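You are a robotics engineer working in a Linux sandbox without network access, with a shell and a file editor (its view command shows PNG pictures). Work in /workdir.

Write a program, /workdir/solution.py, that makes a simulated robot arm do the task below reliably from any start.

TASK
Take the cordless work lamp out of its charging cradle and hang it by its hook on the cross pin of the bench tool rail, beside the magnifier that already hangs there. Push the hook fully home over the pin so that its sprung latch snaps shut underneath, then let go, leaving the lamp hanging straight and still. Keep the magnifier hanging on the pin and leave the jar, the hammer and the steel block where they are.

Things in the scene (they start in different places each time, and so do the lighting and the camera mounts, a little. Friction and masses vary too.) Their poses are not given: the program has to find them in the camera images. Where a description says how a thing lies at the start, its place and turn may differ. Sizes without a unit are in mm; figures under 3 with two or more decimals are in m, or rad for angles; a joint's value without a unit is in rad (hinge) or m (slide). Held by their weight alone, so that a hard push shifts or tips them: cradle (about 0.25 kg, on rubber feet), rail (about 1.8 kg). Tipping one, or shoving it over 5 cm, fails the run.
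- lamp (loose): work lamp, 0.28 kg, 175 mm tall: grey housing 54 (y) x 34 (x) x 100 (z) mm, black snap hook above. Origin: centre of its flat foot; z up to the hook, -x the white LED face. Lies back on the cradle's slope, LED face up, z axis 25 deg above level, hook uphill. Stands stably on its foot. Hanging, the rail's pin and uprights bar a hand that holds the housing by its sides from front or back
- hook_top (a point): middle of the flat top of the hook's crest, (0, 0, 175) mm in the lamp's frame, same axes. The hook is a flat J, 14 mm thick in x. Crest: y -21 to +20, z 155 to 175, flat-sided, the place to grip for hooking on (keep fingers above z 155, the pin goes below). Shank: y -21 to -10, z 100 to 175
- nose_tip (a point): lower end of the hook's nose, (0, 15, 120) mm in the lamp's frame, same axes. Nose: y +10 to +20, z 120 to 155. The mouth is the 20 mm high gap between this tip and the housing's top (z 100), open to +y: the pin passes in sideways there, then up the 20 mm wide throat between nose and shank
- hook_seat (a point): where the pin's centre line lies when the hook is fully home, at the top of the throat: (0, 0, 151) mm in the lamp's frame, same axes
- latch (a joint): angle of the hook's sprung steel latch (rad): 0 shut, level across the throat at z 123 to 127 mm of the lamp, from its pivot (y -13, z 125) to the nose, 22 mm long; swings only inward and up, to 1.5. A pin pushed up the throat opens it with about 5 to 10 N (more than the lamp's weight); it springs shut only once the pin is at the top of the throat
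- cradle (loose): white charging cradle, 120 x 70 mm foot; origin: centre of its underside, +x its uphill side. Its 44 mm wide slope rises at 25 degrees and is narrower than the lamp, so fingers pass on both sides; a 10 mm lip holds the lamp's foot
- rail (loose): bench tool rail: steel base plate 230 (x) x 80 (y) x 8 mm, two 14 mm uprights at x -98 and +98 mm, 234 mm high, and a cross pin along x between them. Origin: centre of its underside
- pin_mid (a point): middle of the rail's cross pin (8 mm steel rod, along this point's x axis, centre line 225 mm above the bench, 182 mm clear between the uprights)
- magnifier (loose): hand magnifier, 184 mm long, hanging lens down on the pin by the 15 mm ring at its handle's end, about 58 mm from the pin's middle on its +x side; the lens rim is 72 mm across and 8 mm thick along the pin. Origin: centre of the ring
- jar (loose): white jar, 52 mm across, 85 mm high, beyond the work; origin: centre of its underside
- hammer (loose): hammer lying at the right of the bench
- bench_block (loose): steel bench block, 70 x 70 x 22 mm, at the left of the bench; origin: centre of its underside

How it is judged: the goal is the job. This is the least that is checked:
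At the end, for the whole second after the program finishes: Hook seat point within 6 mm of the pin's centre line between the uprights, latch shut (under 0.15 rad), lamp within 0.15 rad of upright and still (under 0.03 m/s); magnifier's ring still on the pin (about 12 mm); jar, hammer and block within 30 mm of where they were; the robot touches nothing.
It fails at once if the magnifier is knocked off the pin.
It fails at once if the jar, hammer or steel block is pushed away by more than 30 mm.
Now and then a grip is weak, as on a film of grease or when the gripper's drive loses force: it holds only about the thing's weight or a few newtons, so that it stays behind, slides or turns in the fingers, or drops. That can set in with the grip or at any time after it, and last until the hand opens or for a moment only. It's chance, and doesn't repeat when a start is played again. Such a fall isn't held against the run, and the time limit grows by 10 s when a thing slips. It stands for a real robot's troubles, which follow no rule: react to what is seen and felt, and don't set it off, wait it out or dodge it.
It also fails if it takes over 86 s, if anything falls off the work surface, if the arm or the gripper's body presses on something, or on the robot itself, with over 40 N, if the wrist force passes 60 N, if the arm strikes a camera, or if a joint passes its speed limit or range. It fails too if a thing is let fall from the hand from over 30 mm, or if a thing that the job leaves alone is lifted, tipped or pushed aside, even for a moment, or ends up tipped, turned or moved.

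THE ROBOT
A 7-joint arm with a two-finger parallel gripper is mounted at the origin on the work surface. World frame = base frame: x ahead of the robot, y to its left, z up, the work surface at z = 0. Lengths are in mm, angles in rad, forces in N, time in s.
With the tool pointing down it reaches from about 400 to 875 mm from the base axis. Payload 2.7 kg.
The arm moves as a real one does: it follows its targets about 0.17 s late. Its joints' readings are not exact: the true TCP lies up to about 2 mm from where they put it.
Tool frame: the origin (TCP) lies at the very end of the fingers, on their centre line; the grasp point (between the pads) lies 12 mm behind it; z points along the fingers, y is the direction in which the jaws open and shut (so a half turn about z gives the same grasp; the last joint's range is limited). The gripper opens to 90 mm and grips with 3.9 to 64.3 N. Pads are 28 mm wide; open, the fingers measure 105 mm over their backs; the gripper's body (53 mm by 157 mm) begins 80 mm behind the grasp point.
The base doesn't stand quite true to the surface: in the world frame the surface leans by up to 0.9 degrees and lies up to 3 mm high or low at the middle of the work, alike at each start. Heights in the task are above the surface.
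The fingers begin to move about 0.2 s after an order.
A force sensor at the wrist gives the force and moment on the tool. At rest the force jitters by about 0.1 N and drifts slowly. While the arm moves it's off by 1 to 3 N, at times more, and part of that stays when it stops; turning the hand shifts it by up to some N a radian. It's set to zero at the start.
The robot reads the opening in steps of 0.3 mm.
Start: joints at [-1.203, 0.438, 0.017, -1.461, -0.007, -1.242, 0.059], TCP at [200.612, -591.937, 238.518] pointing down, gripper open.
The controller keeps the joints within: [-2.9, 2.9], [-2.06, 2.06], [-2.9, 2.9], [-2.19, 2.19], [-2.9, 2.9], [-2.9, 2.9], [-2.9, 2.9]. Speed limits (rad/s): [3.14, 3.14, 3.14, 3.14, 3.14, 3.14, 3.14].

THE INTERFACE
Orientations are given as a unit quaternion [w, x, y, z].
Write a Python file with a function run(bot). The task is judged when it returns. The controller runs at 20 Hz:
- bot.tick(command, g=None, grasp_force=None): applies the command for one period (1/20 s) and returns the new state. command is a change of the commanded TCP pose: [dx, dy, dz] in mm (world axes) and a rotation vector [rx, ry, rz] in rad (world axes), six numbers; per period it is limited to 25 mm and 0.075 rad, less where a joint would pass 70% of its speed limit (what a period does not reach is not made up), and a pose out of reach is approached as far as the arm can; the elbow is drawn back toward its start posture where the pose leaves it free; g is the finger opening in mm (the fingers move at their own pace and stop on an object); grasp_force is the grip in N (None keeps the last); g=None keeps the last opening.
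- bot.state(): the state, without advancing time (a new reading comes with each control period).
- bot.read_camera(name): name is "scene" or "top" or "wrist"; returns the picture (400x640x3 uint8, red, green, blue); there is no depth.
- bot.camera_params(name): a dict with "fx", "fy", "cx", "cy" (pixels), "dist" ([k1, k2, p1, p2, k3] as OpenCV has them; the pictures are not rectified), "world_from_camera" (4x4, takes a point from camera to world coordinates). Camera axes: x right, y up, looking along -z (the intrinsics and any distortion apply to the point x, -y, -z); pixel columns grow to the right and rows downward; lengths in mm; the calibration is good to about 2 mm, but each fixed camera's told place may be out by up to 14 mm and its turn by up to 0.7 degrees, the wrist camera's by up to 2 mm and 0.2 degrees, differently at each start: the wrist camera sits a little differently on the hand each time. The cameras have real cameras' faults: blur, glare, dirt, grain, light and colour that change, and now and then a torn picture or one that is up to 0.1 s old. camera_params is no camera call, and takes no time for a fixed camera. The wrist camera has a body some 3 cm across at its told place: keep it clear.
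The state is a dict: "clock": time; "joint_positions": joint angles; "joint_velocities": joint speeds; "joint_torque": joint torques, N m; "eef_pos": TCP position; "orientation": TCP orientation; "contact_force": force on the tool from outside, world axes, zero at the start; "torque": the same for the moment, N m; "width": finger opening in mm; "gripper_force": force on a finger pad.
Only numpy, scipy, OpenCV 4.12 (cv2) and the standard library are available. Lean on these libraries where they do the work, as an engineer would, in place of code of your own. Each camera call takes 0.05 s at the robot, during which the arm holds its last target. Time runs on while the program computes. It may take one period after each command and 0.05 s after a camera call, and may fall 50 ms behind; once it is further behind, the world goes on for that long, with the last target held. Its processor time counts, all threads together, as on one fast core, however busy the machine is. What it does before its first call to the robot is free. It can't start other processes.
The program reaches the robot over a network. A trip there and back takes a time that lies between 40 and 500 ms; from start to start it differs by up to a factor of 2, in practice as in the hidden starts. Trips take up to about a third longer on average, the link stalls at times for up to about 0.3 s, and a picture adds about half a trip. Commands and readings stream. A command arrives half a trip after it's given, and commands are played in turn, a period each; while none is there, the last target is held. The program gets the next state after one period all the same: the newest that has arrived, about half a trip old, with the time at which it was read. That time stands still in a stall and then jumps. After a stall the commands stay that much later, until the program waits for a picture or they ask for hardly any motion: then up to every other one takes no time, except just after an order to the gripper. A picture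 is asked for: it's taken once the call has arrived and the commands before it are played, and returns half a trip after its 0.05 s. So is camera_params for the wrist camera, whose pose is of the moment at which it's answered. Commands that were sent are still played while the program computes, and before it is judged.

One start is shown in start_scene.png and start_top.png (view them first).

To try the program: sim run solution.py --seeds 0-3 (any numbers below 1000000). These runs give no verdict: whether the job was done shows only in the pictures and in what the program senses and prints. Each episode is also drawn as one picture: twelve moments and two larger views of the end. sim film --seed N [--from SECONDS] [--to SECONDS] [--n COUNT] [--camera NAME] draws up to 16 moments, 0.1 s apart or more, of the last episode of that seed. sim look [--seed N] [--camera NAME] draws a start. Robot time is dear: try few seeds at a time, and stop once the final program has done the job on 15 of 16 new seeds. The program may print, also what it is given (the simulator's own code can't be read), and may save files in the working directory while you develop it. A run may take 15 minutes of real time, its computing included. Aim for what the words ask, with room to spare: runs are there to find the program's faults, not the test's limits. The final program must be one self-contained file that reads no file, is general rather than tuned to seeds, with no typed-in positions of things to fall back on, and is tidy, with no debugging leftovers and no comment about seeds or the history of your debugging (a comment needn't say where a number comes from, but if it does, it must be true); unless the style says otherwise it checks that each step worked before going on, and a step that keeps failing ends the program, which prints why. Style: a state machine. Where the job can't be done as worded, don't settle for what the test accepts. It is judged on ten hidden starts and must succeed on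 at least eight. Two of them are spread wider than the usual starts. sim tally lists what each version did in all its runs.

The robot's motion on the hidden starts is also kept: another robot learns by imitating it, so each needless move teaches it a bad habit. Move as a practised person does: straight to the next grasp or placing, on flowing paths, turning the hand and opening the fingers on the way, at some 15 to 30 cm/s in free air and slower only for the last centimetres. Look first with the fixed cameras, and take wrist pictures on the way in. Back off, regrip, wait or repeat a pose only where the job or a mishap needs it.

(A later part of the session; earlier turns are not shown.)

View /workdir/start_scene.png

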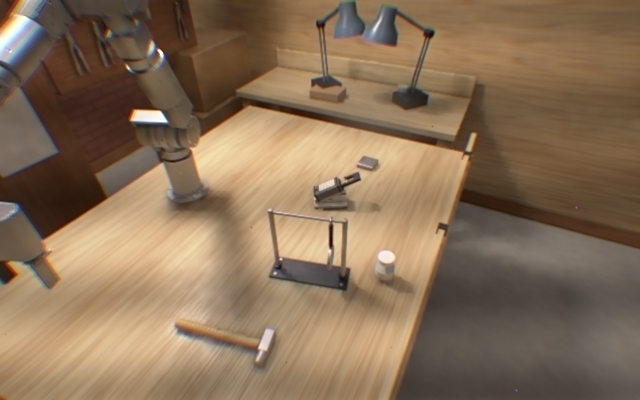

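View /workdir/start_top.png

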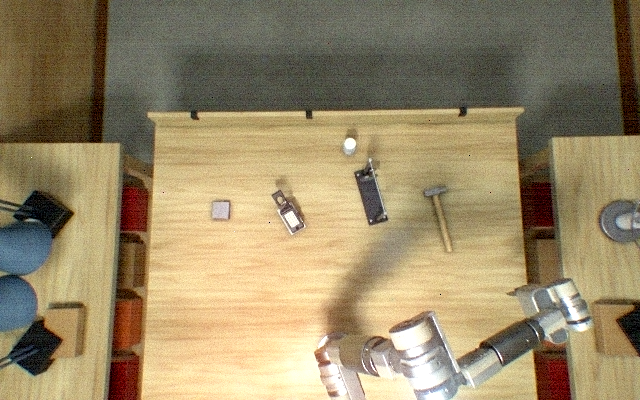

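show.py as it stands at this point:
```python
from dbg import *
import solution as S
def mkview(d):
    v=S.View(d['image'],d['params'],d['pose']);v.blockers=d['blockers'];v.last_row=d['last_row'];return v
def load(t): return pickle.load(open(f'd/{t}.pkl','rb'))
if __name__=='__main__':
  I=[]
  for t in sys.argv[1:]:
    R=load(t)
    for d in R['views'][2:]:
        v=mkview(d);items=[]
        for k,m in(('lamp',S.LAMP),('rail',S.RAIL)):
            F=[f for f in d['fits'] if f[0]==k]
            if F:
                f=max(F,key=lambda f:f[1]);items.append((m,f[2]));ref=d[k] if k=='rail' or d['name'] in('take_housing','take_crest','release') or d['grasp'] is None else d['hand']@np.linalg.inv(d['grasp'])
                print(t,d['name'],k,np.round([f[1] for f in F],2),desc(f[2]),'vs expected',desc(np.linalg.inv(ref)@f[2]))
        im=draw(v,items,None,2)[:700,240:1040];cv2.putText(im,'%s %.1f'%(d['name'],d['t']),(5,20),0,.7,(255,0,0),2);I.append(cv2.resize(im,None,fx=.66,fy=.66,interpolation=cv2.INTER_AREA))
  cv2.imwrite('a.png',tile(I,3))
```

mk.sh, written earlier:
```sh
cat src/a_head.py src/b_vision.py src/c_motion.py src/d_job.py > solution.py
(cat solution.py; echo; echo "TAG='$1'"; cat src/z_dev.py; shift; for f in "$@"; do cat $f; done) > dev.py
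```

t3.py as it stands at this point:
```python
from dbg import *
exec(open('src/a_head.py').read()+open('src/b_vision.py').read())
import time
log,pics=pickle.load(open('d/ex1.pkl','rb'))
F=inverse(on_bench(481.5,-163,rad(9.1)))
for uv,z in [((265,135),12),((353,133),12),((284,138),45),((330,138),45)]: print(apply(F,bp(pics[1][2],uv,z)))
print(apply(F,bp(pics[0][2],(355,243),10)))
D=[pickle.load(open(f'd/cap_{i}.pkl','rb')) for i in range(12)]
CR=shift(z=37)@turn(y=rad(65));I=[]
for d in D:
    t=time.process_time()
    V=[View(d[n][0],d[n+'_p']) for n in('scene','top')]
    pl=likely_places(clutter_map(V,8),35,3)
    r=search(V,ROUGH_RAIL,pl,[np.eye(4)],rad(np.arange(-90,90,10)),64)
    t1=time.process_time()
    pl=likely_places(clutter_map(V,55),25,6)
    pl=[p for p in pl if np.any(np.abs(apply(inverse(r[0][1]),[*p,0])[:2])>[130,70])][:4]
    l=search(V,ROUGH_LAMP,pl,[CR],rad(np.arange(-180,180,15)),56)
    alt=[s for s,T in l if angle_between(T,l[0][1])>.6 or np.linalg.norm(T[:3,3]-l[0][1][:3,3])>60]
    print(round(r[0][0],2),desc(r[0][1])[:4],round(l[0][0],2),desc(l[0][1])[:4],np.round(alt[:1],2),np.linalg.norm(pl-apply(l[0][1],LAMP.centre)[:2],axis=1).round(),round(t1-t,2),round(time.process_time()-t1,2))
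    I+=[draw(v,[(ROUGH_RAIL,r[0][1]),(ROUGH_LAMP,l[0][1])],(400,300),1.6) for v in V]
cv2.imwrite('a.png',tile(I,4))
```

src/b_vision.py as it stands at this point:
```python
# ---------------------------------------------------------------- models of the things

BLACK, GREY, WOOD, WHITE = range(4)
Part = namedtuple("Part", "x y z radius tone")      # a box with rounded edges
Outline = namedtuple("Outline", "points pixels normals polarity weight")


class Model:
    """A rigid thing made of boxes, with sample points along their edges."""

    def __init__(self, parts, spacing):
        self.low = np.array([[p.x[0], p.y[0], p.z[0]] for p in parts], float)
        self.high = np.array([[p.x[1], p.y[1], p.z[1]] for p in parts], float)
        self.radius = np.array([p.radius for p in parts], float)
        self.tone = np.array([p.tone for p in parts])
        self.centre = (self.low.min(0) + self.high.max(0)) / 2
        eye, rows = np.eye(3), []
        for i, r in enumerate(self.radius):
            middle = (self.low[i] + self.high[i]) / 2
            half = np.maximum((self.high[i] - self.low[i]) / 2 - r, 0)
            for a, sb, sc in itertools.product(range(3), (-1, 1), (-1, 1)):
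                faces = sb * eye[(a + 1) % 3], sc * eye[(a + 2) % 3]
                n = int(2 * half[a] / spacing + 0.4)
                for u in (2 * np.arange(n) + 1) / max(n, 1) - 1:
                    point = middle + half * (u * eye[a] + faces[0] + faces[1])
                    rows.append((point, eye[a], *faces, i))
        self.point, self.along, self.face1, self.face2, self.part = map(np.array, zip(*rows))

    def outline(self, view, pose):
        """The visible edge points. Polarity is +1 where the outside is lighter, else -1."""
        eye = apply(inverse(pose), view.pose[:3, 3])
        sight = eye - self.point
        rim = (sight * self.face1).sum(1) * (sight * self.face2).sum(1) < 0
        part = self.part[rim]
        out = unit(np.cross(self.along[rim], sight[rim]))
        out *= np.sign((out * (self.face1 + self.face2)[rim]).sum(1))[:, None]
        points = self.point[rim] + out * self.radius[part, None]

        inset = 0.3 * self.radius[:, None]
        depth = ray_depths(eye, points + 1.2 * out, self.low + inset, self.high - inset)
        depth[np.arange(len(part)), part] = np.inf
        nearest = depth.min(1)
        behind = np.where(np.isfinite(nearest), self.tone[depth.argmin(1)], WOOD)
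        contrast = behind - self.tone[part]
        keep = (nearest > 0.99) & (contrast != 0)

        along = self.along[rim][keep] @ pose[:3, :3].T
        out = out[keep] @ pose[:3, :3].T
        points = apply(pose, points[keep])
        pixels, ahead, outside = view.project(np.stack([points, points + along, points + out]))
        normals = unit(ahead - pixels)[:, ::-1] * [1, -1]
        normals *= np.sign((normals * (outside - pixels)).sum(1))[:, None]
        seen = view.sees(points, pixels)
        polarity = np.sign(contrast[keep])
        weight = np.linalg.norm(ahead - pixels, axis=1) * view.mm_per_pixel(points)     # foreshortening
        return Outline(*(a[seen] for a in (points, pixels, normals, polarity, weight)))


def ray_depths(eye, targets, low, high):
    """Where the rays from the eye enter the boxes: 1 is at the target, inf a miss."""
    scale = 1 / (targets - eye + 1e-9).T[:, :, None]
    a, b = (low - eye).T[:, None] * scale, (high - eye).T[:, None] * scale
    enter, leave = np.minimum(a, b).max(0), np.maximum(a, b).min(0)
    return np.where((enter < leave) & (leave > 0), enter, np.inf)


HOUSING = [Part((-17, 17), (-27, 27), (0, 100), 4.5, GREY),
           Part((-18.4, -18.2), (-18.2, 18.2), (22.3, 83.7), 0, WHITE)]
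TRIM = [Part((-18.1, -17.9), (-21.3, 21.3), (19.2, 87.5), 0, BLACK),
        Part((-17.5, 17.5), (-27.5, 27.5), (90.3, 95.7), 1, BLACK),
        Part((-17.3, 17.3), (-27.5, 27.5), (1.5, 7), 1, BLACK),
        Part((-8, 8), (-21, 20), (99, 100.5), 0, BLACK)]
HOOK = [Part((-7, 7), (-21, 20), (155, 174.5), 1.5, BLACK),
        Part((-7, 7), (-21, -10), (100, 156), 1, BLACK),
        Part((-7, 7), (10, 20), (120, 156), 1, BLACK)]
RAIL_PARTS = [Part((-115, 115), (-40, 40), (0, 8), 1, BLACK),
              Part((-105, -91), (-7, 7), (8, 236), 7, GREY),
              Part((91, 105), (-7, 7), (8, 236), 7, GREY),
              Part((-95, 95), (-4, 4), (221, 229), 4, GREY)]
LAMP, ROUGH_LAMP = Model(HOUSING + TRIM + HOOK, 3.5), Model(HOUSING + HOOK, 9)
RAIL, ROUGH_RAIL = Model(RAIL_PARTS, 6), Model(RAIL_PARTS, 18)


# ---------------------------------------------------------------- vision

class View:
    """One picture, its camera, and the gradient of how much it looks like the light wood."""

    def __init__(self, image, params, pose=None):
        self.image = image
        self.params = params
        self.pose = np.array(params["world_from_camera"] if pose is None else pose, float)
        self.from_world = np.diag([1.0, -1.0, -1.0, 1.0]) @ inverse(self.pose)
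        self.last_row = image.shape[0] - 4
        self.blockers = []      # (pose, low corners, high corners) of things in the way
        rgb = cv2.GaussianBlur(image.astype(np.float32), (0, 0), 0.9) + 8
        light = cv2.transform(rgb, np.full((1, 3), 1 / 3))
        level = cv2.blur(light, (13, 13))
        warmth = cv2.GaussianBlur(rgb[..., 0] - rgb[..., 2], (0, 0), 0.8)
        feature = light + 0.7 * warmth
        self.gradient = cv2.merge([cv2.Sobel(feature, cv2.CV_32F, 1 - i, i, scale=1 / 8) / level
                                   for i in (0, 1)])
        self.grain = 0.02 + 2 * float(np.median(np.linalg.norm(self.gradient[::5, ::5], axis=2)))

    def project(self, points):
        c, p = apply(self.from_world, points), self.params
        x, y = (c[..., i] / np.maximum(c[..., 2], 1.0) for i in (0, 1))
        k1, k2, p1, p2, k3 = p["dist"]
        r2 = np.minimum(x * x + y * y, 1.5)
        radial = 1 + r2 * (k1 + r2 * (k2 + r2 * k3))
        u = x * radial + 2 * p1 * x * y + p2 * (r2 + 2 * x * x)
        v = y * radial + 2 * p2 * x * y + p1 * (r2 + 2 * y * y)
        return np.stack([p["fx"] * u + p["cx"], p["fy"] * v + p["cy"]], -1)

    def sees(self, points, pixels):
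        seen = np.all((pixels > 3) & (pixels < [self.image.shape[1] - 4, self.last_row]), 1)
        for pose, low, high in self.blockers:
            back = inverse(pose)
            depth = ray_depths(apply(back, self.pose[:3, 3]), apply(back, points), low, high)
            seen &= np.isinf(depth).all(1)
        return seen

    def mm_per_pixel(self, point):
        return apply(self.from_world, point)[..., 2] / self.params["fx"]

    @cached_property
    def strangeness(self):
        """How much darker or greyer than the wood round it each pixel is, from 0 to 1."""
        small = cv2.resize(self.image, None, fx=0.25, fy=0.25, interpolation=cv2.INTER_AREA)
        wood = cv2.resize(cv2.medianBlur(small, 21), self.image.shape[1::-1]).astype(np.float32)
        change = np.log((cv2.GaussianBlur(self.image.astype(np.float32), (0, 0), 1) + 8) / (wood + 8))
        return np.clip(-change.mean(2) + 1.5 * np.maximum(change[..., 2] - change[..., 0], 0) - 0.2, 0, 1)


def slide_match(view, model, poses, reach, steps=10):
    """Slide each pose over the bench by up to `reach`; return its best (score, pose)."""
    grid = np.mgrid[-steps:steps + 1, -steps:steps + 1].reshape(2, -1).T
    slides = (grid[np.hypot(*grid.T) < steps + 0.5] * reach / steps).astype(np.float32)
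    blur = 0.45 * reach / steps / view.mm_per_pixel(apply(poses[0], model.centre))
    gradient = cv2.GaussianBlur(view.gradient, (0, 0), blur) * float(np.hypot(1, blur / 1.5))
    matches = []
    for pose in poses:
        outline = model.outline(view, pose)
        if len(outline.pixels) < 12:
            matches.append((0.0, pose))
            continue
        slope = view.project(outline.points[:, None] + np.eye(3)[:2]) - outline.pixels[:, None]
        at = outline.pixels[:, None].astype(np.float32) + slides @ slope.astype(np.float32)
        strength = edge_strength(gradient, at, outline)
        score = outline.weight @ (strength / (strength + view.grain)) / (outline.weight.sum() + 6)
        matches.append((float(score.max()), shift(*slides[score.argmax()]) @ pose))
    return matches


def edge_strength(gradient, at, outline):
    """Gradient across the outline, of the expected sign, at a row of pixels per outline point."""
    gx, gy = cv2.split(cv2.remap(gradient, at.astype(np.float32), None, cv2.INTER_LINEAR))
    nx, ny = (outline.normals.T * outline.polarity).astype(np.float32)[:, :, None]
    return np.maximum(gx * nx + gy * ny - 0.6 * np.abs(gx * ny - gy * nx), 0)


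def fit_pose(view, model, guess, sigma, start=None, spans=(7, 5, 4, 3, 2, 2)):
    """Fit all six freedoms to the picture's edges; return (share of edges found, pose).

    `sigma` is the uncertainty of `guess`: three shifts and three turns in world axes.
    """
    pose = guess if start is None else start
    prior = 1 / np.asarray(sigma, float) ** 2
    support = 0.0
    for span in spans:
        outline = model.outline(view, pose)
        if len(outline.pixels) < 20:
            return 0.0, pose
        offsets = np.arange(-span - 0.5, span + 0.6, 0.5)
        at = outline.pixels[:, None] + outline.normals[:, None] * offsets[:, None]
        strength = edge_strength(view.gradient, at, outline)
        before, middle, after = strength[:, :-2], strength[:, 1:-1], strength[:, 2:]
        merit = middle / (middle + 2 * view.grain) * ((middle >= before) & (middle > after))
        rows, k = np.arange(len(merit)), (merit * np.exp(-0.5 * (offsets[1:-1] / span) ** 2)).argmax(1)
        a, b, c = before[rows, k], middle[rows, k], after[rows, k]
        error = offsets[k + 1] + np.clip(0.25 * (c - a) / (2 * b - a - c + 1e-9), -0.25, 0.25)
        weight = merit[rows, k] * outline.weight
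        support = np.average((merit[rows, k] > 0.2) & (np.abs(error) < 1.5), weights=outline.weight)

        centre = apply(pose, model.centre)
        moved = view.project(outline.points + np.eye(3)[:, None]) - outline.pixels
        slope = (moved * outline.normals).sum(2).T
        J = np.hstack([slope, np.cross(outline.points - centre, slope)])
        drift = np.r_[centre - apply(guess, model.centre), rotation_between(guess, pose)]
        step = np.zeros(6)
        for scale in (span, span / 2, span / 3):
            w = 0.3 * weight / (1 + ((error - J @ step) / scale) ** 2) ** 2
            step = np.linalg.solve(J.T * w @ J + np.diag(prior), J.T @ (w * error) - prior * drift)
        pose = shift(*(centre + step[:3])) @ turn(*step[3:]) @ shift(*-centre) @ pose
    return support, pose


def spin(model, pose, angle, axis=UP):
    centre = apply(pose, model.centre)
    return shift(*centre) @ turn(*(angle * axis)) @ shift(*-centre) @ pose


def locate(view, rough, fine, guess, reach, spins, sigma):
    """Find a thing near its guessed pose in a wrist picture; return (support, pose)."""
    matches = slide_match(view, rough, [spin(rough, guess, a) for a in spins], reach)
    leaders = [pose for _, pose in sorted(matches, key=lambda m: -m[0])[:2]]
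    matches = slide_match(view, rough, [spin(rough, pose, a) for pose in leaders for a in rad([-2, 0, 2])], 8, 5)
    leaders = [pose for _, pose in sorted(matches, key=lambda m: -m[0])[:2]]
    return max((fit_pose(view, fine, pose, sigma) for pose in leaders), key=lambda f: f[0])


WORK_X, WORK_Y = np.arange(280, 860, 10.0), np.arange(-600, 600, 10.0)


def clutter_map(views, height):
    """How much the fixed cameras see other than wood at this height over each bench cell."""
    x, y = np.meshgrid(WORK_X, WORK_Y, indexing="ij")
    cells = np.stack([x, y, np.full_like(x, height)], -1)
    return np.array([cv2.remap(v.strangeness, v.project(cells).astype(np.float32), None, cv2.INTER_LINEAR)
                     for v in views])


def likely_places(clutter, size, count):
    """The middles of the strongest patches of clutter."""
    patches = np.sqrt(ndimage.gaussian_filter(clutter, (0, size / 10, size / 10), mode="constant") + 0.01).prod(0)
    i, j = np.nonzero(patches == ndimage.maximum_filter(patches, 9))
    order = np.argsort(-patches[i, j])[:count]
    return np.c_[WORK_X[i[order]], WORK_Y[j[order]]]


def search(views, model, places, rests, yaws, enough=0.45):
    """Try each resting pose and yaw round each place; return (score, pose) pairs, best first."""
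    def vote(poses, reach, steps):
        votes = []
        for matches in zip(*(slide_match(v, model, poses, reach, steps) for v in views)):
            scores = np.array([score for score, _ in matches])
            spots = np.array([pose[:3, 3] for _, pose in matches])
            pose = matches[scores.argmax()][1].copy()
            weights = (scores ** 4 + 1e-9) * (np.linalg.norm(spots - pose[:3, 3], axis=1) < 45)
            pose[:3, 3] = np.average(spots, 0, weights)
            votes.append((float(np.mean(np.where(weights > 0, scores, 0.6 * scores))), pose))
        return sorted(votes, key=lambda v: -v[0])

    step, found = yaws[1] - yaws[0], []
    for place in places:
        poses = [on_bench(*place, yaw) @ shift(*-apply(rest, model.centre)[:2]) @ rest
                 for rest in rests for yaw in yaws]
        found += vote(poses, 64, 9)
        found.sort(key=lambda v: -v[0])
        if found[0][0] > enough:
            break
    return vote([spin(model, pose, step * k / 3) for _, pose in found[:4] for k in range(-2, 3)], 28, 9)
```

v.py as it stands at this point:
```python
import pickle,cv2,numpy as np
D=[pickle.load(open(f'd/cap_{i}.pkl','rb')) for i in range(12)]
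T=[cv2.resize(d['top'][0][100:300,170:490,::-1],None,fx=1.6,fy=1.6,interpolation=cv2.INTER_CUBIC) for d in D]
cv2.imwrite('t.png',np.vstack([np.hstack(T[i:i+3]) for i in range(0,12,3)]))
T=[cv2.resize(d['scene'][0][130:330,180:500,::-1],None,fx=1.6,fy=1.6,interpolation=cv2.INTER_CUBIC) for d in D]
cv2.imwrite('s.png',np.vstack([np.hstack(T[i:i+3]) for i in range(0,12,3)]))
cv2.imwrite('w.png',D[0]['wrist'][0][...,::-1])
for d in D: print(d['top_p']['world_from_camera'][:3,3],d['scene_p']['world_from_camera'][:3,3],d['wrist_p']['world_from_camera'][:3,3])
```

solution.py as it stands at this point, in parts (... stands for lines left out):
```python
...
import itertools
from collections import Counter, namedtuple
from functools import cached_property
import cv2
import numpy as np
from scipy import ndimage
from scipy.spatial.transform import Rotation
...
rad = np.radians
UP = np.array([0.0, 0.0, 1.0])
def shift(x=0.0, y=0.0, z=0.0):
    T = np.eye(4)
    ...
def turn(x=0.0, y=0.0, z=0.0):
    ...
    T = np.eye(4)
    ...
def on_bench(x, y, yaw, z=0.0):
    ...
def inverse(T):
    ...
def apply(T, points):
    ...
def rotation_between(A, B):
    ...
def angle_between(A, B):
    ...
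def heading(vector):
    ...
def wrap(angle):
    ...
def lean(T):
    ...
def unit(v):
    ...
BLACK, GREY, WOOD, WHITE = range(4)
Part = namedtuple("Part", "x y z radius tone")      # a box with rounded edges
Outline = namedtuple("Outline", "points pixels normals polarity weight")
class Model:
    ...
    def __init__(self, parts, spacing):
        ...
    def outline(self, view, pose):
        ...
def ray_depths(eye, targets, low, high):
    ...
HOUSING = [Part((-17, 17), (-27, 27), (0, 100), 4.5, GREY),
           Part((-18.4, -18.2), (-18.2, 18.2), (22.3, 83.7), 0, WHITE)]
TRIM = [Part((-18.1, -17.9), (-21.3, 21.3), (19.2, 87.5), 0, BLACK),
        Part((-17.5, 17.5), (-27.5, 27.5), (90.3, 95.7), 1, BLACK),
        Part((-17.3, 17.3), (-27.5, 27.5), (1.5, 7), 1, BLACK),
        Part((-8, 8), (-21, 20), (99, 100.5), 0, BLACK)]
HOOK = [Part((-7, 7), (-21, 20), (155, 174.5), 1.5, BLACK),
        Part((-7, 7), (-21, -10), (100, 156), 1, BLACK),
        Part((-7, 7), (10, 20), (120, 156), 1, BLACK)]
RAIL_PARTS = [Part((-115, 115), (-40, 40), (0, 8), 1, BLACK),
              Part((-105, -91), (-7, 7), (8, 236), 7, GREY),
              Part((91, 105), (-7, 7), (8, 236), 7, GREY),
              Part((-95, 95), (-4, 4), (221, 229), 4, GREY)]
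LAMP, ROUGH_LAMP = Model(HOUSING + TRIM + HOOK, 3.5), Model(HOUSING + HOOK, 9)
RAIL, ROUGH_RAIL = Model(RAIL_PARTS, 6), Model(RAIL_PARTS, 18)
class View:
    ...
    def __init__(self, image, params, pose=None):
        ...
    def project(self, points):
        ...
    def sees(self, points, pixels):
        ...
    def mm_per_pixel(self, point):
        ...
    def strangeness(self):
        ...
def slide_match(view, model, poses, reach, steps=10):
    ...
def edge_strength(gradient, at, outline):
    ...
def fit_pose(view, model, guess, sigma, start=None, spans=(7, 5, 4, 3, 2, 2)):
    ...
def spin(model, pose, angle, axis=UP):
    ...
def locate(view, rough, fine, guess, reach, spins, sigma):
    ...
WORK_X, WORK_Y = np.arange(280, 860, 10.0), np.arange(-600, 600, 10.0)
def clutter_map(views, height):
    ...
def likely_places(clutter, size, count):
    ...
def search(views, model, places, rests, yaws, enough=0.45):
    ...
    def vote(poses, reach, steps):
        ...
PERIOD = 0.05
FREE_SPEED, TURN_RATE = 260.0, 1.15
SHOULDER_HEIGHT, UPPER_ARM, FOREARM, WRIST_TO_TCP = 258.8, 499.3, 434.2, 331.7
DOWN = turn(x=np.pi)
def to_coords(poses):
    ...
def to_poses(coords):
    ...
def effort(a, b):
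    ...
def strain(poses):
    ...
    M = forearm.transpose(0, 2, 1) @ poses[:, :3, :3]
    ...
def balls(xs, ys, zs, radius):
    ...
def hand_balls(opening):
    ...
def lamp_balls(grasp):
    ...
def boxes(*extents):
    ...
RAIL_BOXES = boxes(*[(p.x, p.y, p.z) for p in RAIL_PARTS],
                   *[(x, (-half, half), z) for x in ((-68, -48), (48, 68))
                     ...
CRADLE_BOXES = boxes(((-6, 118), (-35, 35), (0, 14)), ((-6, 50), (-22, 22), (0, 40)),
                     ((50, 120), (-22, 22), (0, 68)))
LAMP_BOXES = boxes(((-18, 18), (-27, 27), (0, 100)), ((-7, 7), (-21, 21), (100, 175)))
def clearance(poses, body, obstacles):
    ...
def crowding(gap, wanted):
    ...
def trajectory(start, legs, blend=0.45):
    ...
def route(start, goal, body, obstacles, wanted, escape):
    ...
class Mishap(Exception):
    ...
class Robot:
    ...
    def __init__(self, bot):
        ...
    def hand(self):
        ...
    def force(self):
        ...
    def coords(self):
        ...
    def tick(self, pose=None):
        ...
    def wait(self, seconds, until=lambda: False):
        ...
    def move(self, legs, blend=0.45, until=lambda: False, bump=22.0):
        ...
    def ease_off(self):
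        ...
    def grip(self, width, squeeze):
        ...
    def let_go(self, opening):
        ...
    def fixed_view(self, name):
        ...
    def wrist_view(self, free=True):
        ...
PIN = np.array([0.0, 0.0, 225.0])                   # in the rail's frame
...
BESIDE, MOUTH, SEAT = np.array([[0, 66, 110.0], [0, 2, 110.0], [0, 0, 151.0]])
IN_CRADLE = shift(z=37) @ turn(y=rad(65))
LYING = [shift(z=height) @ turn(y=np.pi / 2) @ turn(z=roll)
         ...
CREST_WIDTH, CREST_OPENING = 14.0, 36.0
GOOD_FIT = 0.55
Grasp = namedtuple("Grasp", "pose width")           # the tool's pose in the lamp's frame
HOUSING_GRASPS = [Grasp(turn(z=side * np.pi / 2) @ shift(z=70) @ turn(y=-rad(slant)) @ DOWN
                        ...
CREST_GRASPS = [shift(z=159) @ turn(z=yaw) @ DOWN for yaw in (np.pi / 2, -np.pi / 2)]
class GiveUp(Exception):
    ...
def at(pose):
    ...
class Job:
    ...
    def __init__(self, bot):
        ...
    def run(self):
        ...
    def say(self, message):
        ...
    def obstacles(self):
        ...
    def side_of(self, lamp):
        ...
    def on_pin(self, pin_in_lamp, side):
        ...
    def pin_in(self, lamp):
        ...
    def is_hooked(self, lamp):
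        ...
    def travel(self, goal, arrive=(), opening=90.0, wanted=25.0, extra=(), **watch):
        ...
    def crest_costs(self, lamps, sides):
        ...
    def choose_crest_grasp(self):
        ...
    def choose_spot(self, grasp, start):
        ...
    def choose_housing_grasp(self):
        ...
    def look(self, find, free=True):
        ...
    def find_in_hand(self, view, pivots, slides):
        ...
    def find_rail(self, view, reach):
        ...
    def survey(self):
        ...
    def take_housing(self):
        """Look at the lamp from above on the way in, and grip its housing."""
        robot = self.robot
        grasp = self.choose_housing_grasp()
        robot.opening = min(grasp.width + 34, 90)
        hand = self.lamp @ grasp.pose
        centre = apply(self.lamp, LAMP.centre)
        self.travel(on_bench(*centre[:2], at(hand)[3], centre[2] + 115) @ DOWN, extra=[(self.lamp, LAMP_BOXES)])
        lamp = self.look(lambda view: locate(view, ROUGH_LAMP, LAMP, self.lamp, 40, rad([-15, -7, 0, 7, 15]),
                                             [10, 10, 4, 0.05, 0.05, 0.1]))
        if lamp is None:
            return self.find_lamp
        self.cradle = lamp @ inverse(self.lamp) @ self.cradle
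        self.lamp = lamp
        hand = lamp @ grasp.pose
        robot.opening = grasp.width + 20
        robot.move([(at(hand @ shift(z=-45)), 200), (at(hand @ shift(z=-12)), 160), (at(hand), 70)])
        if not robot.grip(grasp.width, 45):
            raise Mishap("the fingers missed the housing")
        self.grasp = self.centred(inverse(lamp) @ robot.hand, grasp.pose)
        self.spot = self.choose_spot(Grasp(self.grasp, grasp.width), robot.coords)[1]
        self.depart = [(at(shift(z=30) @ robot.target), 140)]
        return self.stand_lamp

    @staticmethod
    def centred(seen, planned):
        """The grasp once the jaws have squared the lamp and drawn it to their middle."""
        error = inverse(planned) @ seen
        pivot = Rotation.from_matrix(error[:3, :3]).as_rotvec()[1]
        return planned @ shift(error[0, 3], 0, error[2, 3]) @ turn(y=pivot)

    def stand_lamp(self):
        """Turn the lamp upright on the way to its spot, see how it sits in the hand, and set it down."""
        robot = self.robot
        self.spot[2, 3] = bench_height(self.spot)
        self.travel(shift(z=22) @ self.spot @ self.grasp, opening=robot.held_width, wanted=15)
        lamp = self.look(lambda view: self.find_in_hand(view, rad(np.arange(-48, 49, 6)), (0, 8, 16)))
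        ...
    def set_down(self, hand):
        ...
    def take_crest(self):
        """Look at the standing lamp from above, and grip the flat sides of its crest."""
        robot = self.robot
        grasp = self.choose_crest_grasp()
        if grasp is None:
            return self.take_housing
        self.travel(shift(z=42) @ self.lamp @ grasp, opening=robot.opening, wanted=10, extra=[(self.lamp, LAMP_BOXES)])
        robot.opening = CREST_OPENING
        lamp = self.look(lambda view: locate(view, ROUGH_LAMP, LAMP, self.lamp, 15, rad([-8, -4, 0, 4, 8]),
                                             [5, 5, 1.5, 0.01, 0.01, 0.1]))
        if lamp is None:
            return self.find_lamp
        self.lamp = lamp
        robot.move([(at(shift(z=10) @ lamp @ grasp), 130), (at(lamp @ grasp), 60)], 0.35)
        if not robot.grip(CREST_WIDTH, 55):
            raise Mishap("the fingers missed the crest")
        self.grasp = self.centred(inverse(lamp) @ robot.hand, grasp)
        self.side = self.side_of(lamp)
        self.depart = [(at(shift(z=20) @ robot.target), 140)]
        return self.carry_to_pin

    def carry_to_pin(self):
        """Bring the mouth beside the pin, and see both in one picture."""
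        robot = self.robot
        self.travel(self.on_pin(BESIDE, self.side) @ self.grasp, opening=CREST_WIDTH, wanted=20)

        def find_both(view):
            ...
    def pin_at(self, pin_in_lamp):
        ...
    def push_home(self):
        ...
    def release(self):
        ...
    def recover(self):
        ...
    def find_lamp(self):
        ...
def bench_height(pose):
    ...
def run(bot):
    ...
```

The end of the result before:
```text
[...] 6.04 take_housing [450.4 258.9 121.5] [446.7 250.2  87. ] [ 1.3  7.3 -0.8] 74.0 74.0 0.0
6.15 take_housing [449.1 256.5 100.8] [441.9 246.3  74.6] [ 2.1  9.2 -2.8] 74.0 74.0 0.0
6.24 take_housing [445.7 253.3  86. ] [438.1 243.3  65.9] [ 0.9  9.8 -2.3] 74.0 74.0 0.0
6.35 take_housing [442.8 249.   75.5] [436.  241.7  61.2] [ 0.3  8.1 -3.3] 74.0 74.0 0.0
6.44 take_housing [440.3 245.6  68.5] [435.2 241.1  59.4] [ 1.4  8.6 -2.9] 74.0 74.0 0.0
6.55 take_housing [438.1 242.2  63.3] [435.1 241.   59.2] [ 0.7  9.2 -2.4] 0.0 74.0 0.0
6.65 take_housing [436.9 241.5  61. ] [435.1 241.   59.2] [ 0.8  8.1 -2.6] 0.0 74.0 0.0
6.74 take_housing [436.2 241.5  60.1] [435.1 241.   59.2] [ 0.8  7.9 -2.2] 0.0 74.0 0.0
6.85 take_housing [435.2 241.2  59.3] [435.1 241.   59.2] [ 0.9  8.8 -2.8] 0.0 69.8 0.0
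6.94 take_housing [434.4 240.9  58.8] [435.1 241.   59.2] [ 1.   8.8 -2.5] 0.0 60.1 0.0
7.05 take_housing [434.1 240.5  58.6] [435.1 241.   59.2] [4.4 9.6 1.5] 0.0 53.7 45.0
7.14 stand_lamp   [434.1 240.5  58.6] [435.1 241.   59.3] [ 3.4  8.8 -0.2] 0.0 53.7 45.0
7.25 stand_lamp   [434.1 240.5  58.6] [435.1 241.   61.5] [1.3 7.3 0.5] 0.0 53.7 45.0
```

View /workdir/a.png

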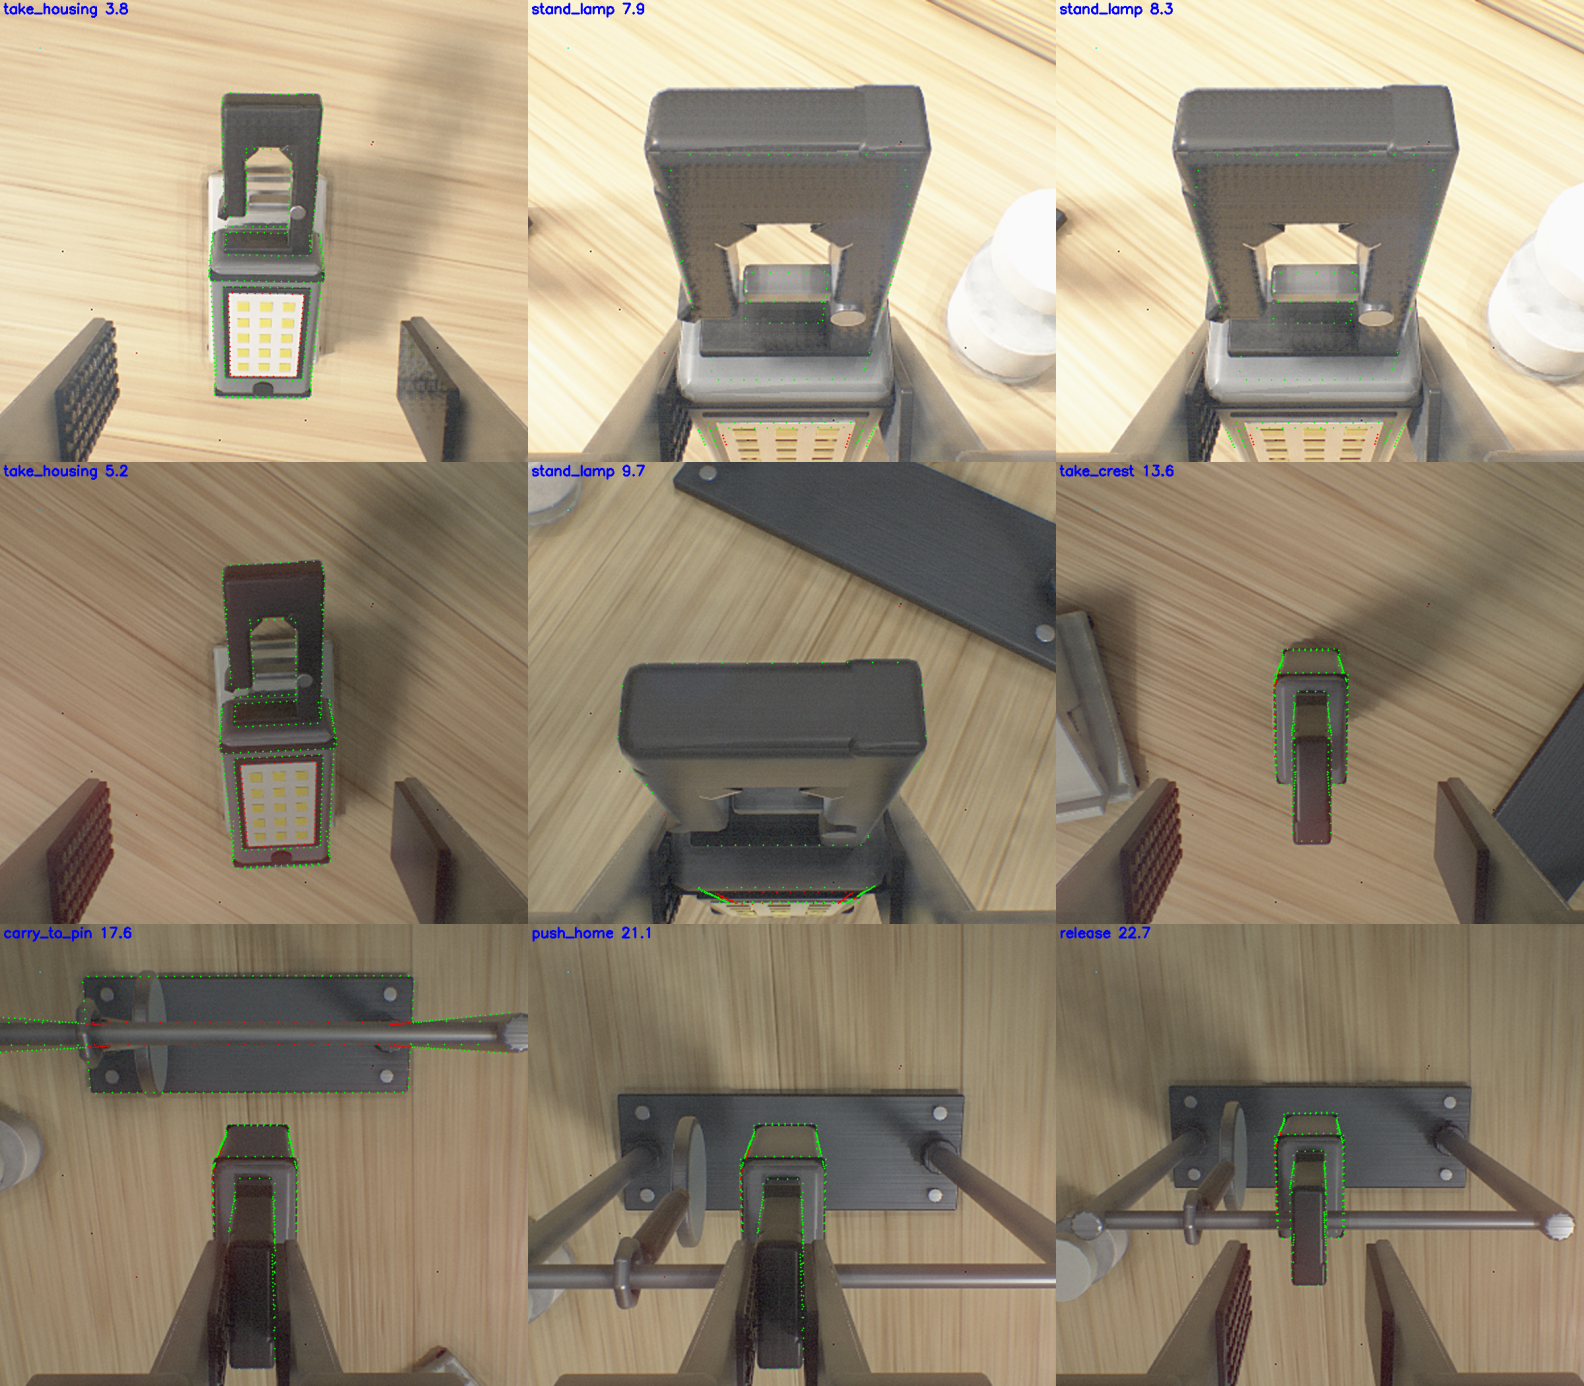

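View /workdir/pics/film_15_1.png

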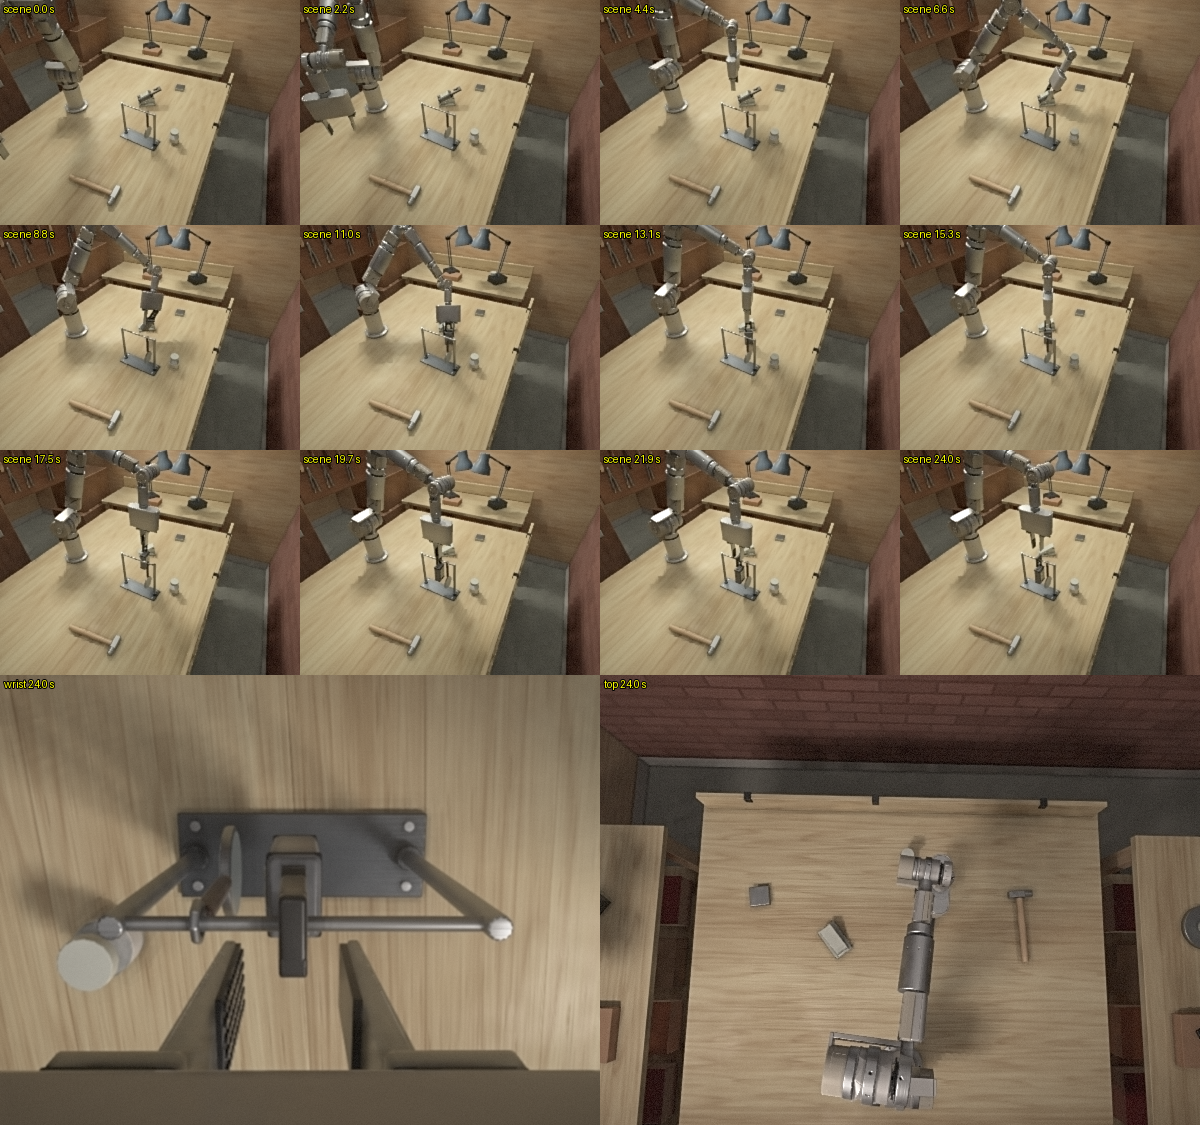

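```bash
cd /workdir; python3 - <<'E'
s=open('src/b_vision.py').read()
s=s.replace("seen = view.sees(points, pixels)","seen = view.sees(points, pixels, np.isinf(nearest[keep]))")
s=s.replace('''    def sees(self, points, pixels):
''','''    def sees(self, points, pixels, against_bench=True):
        """Which points are in the picture, with no blocker before them or in place of the bench."""
''')
s=s.replace("seen &= np.isinf(depth).all(1)","seen &= depth.min(1) > np.where(against_bench, 1e6, 1.02)")
s=s.replace('''def slide_match(view, model, poses, reach, steps=10):
    """Slide each pose over the bench by up to `reach`; return its best (score, pose)."""''','''def slide_match(view, model, poses, reach, steps, axes=np.eye(3)):
    """Slide each pose by up to `reach` along the first two axes; return its best (score, pose)."""''')
s=s.replace("outline.points[:, None] + np.eye(3)[:2]","outline.points[:, None] + axes[:2]").replace("shift(*slides[score.argmax()]) @ pose","shift(*slides[score.argmax()] @ axes[:2]) @ pose")
s=s.replace("support = np.average((merit[rows, k] > 0.2) & (np.abs(error) < 1.5), weights=outline.weight)",
"""tolerance = max(1.2, 0.5 / view.mm_per_pixel(outline.points).min())
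        found = np.minimum(merit[rows, k] / 0.25, 1) * np.exp(-0.5 * (error / tolerance) ** 2)
        support = np.average(found, weights=outline.weight)""")
a=s.index('def locate');b=s.index('WORK_X, WORK_Y =')
s=s[:a]+'''def leaders(matches, count):
    return [pose for _, pose in sorted(matches, key=lambda m: -m[0])[:count]]


def locate(view, models, guess, reach, spins, sigma, axes=np.eye(3)):
    """Find a thing near its guessed pose in a wrist picture; return (support, pose).

    It may have slid along the first two axes and turned about the third.
    """
    rough, fine = models
    poses = [guess]
    for angles, reach, steps in ((spins, reach, 10), (rad([-2, 0, 2]), max(reach / 5, 2), 5)):
        poses = [spin(rough, pose, angle, axes[2]) for pose in poses for angle in angles]
        poses = leaders(slide_match(view, rough, poses, reach, steps, axes), 3)
    return max((fit_pose(view, fine, pose, sigma) for pose in poses), key=lambda f: f[0])


'''+s[b:]
s=s.replace("def locate(view, models,","def locate(view, rough, fine,").replace("    rough, fine = models\n","")
open('src/b_vision.py','w').write(s)
E
sh mk.sh r2; cat > t5.py <<'E'
from show import *
from solution import *
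I=[]
for t in('r1_96306','r1_95074'):
  R=load(t)
  for d in R['views'][2:]:
    v=mkview(d);h=d['hand']
    if d['name']=='stand_lamp':
        e=h@inverse(d['grasp']);ax=h[:3,[2,0,1]].T
        for reach,sp,pert in((6,[-3,0,3],np.eye(4)),(24,np.arange(-48,49,4),np.eye(4)),(24,np.arange(-48,49,4),shift(3,0,12)@turn(y=.3))):
            s,T=locate(v,ROUGH_LAMP,LAMP,e@pert,reach,rad(sp),[3,3,3,.04,.04,.04],ax);print(t,s,desc(inverse(e)@T))
        I.append(draw(v,[(LAMP,T)],None,2)[:700,240:1040])
    if d['name'] in('carry_to_pin','push_home'):
        e=h@inverse(d['grasp'])
        if d['name']=='push_home': v.blockers.append((d['rail'],*boxes(*[(p.x,p.y,p.z) for p in RAIL_PARTS])))
        for sl in range(-12,13,3):
            s,T=fit_pose(v,LAMP,shift(z=sl)@e,[2,2,2,.02,.02,.02]);print(d['name'],sl,round(s,2),desc(inverse(e)@T))
        I.append(draw(v,[(LAMP,fit_pose(v,LAMP,e,[2,2,2,.02,.02,.02])[1])],(400,350),2.5).repeat(2,0).repeat(2,1))
cv2.imwrite('a.png',tile(I[1:],2))
I=[]
for i in range(12):
    d=pickle.load(open(f'd/cap_{i}.pkl','rb'));V=[View(d[n][0],d[n+'_p']) for n in('scene','top')]
    c=clutter_map(V,45);p=np.sqrt(ndimage.gaussian_filter(c,(0,1.5,1.5))+.01).prod(0)
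    I.append(cv2.resize(np.dstack([c[0],c[1],p*2])[::-1,::-1].clip(0,1),None,fx=4,fy=4))
    I[-1]=np.hstack([I[-1][...,2]]).clip(0,1)
cv2.imwrite('b.png',(255*tile(I,3)).astype('u1'))
E
python3 t5.py
```

View /workdir/a.png

View /workdir/b.png

```text
r1_96306 0.6569505774342905 [-0.6  1.7  1.1  1.1 -0.3  0.5]
r1_96306 0.6518083907045272 [-0.6  1.7  1.1  1.2 -0.3  0.5]
r1_96306 0.554605594587208 [ 40.9   1.6  -0.6   0.4 -15.9   0.5]
r1_96306 0.6612092772918657 [-0.6  1.7  1.1  1.2 -0.3  0.5]
r1_96306 0.6612092772918657 [-0.6  1.7  1.1  1.2 -0.3  0.5]
r1_96306 0.5633904683634616 [ 41.    1.6  -0.8   0.4 -15.9   0.6]
r1_95074 0.5828446062690525 [ 1.7  0.6  6.6  0.2 -2.5  0.1]
r1_95074 0.6172366575247147 [ 7.  -0.2 -9.6  1.1 -5.9 -0.1]
r1_95074 0.6457999755968697 [ 53.4  -0.3   7.    0.9 -18.7  -0.8]
carry_to_pin -12 0.53 [ -1.4  -2.2 -11.5   0.4  -0.1  -0.2]
carry_to_pin -9 0.56 [-1.6 -1.9 -8.5  0.3 -0.  -0.3]
carry_to_pin -6 0.59 [-1.8 -1.5 -5.2  0.4 -0.   0.3]
carry_to_pin -3 0.68 [-2.  -0.7 -1.1  0.2 -0.1  0.6]
carry_to_pin 0 0.69 [-1.9 -0.6  1.1  0.2 -0.2  0.3]
carry_to_pin 3 0.7 [-1.9 -0.4  3.2  0.1 -0.2 -0. ]
carry_to_pin 6 0.7 [-1.6  0.1  6.   0.2 -0.3  0.1]
carry_to_pin 9 0.66 [-1.5  0.4  8.6  0.2 -0.3  0.1]
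carry_to_pin 12 0.64 [-1.3  0.8 11.4  0.1 -0.3  0. ]
push_home -12 0.59 [ -2.   -2.2 -11.4  -0.1   0.7   0.1]
push_home -9 0.6 [-1.8 -1.6 -8.4 -0.1  0.6  0.1]
push_home -6 0.58 [-1.3 -1.1 -5.6 -0.   0.4  0. ]
push_home -3 0.62 [-0.7  0.4 -2.1  0.   0.3  0.6]
push_home 0 0.6 [-0.3 -0.1  0.2  0.   0.1 -0. ]
push_home 3 0.6 [ 0.   0.4  3.   0.1 -0.  -0. ]
push_home 6 0.57 [ 0.3  0.9  5.7  0.1 -0.1 -0. ]
push_home 9 0.54 [ 0.5  1.4  8.5  0.1 -0.2 -0.1]
push_home 12 0.5 [ 0.6  1.9 11.3  0.  -0.2 -0.1]
```

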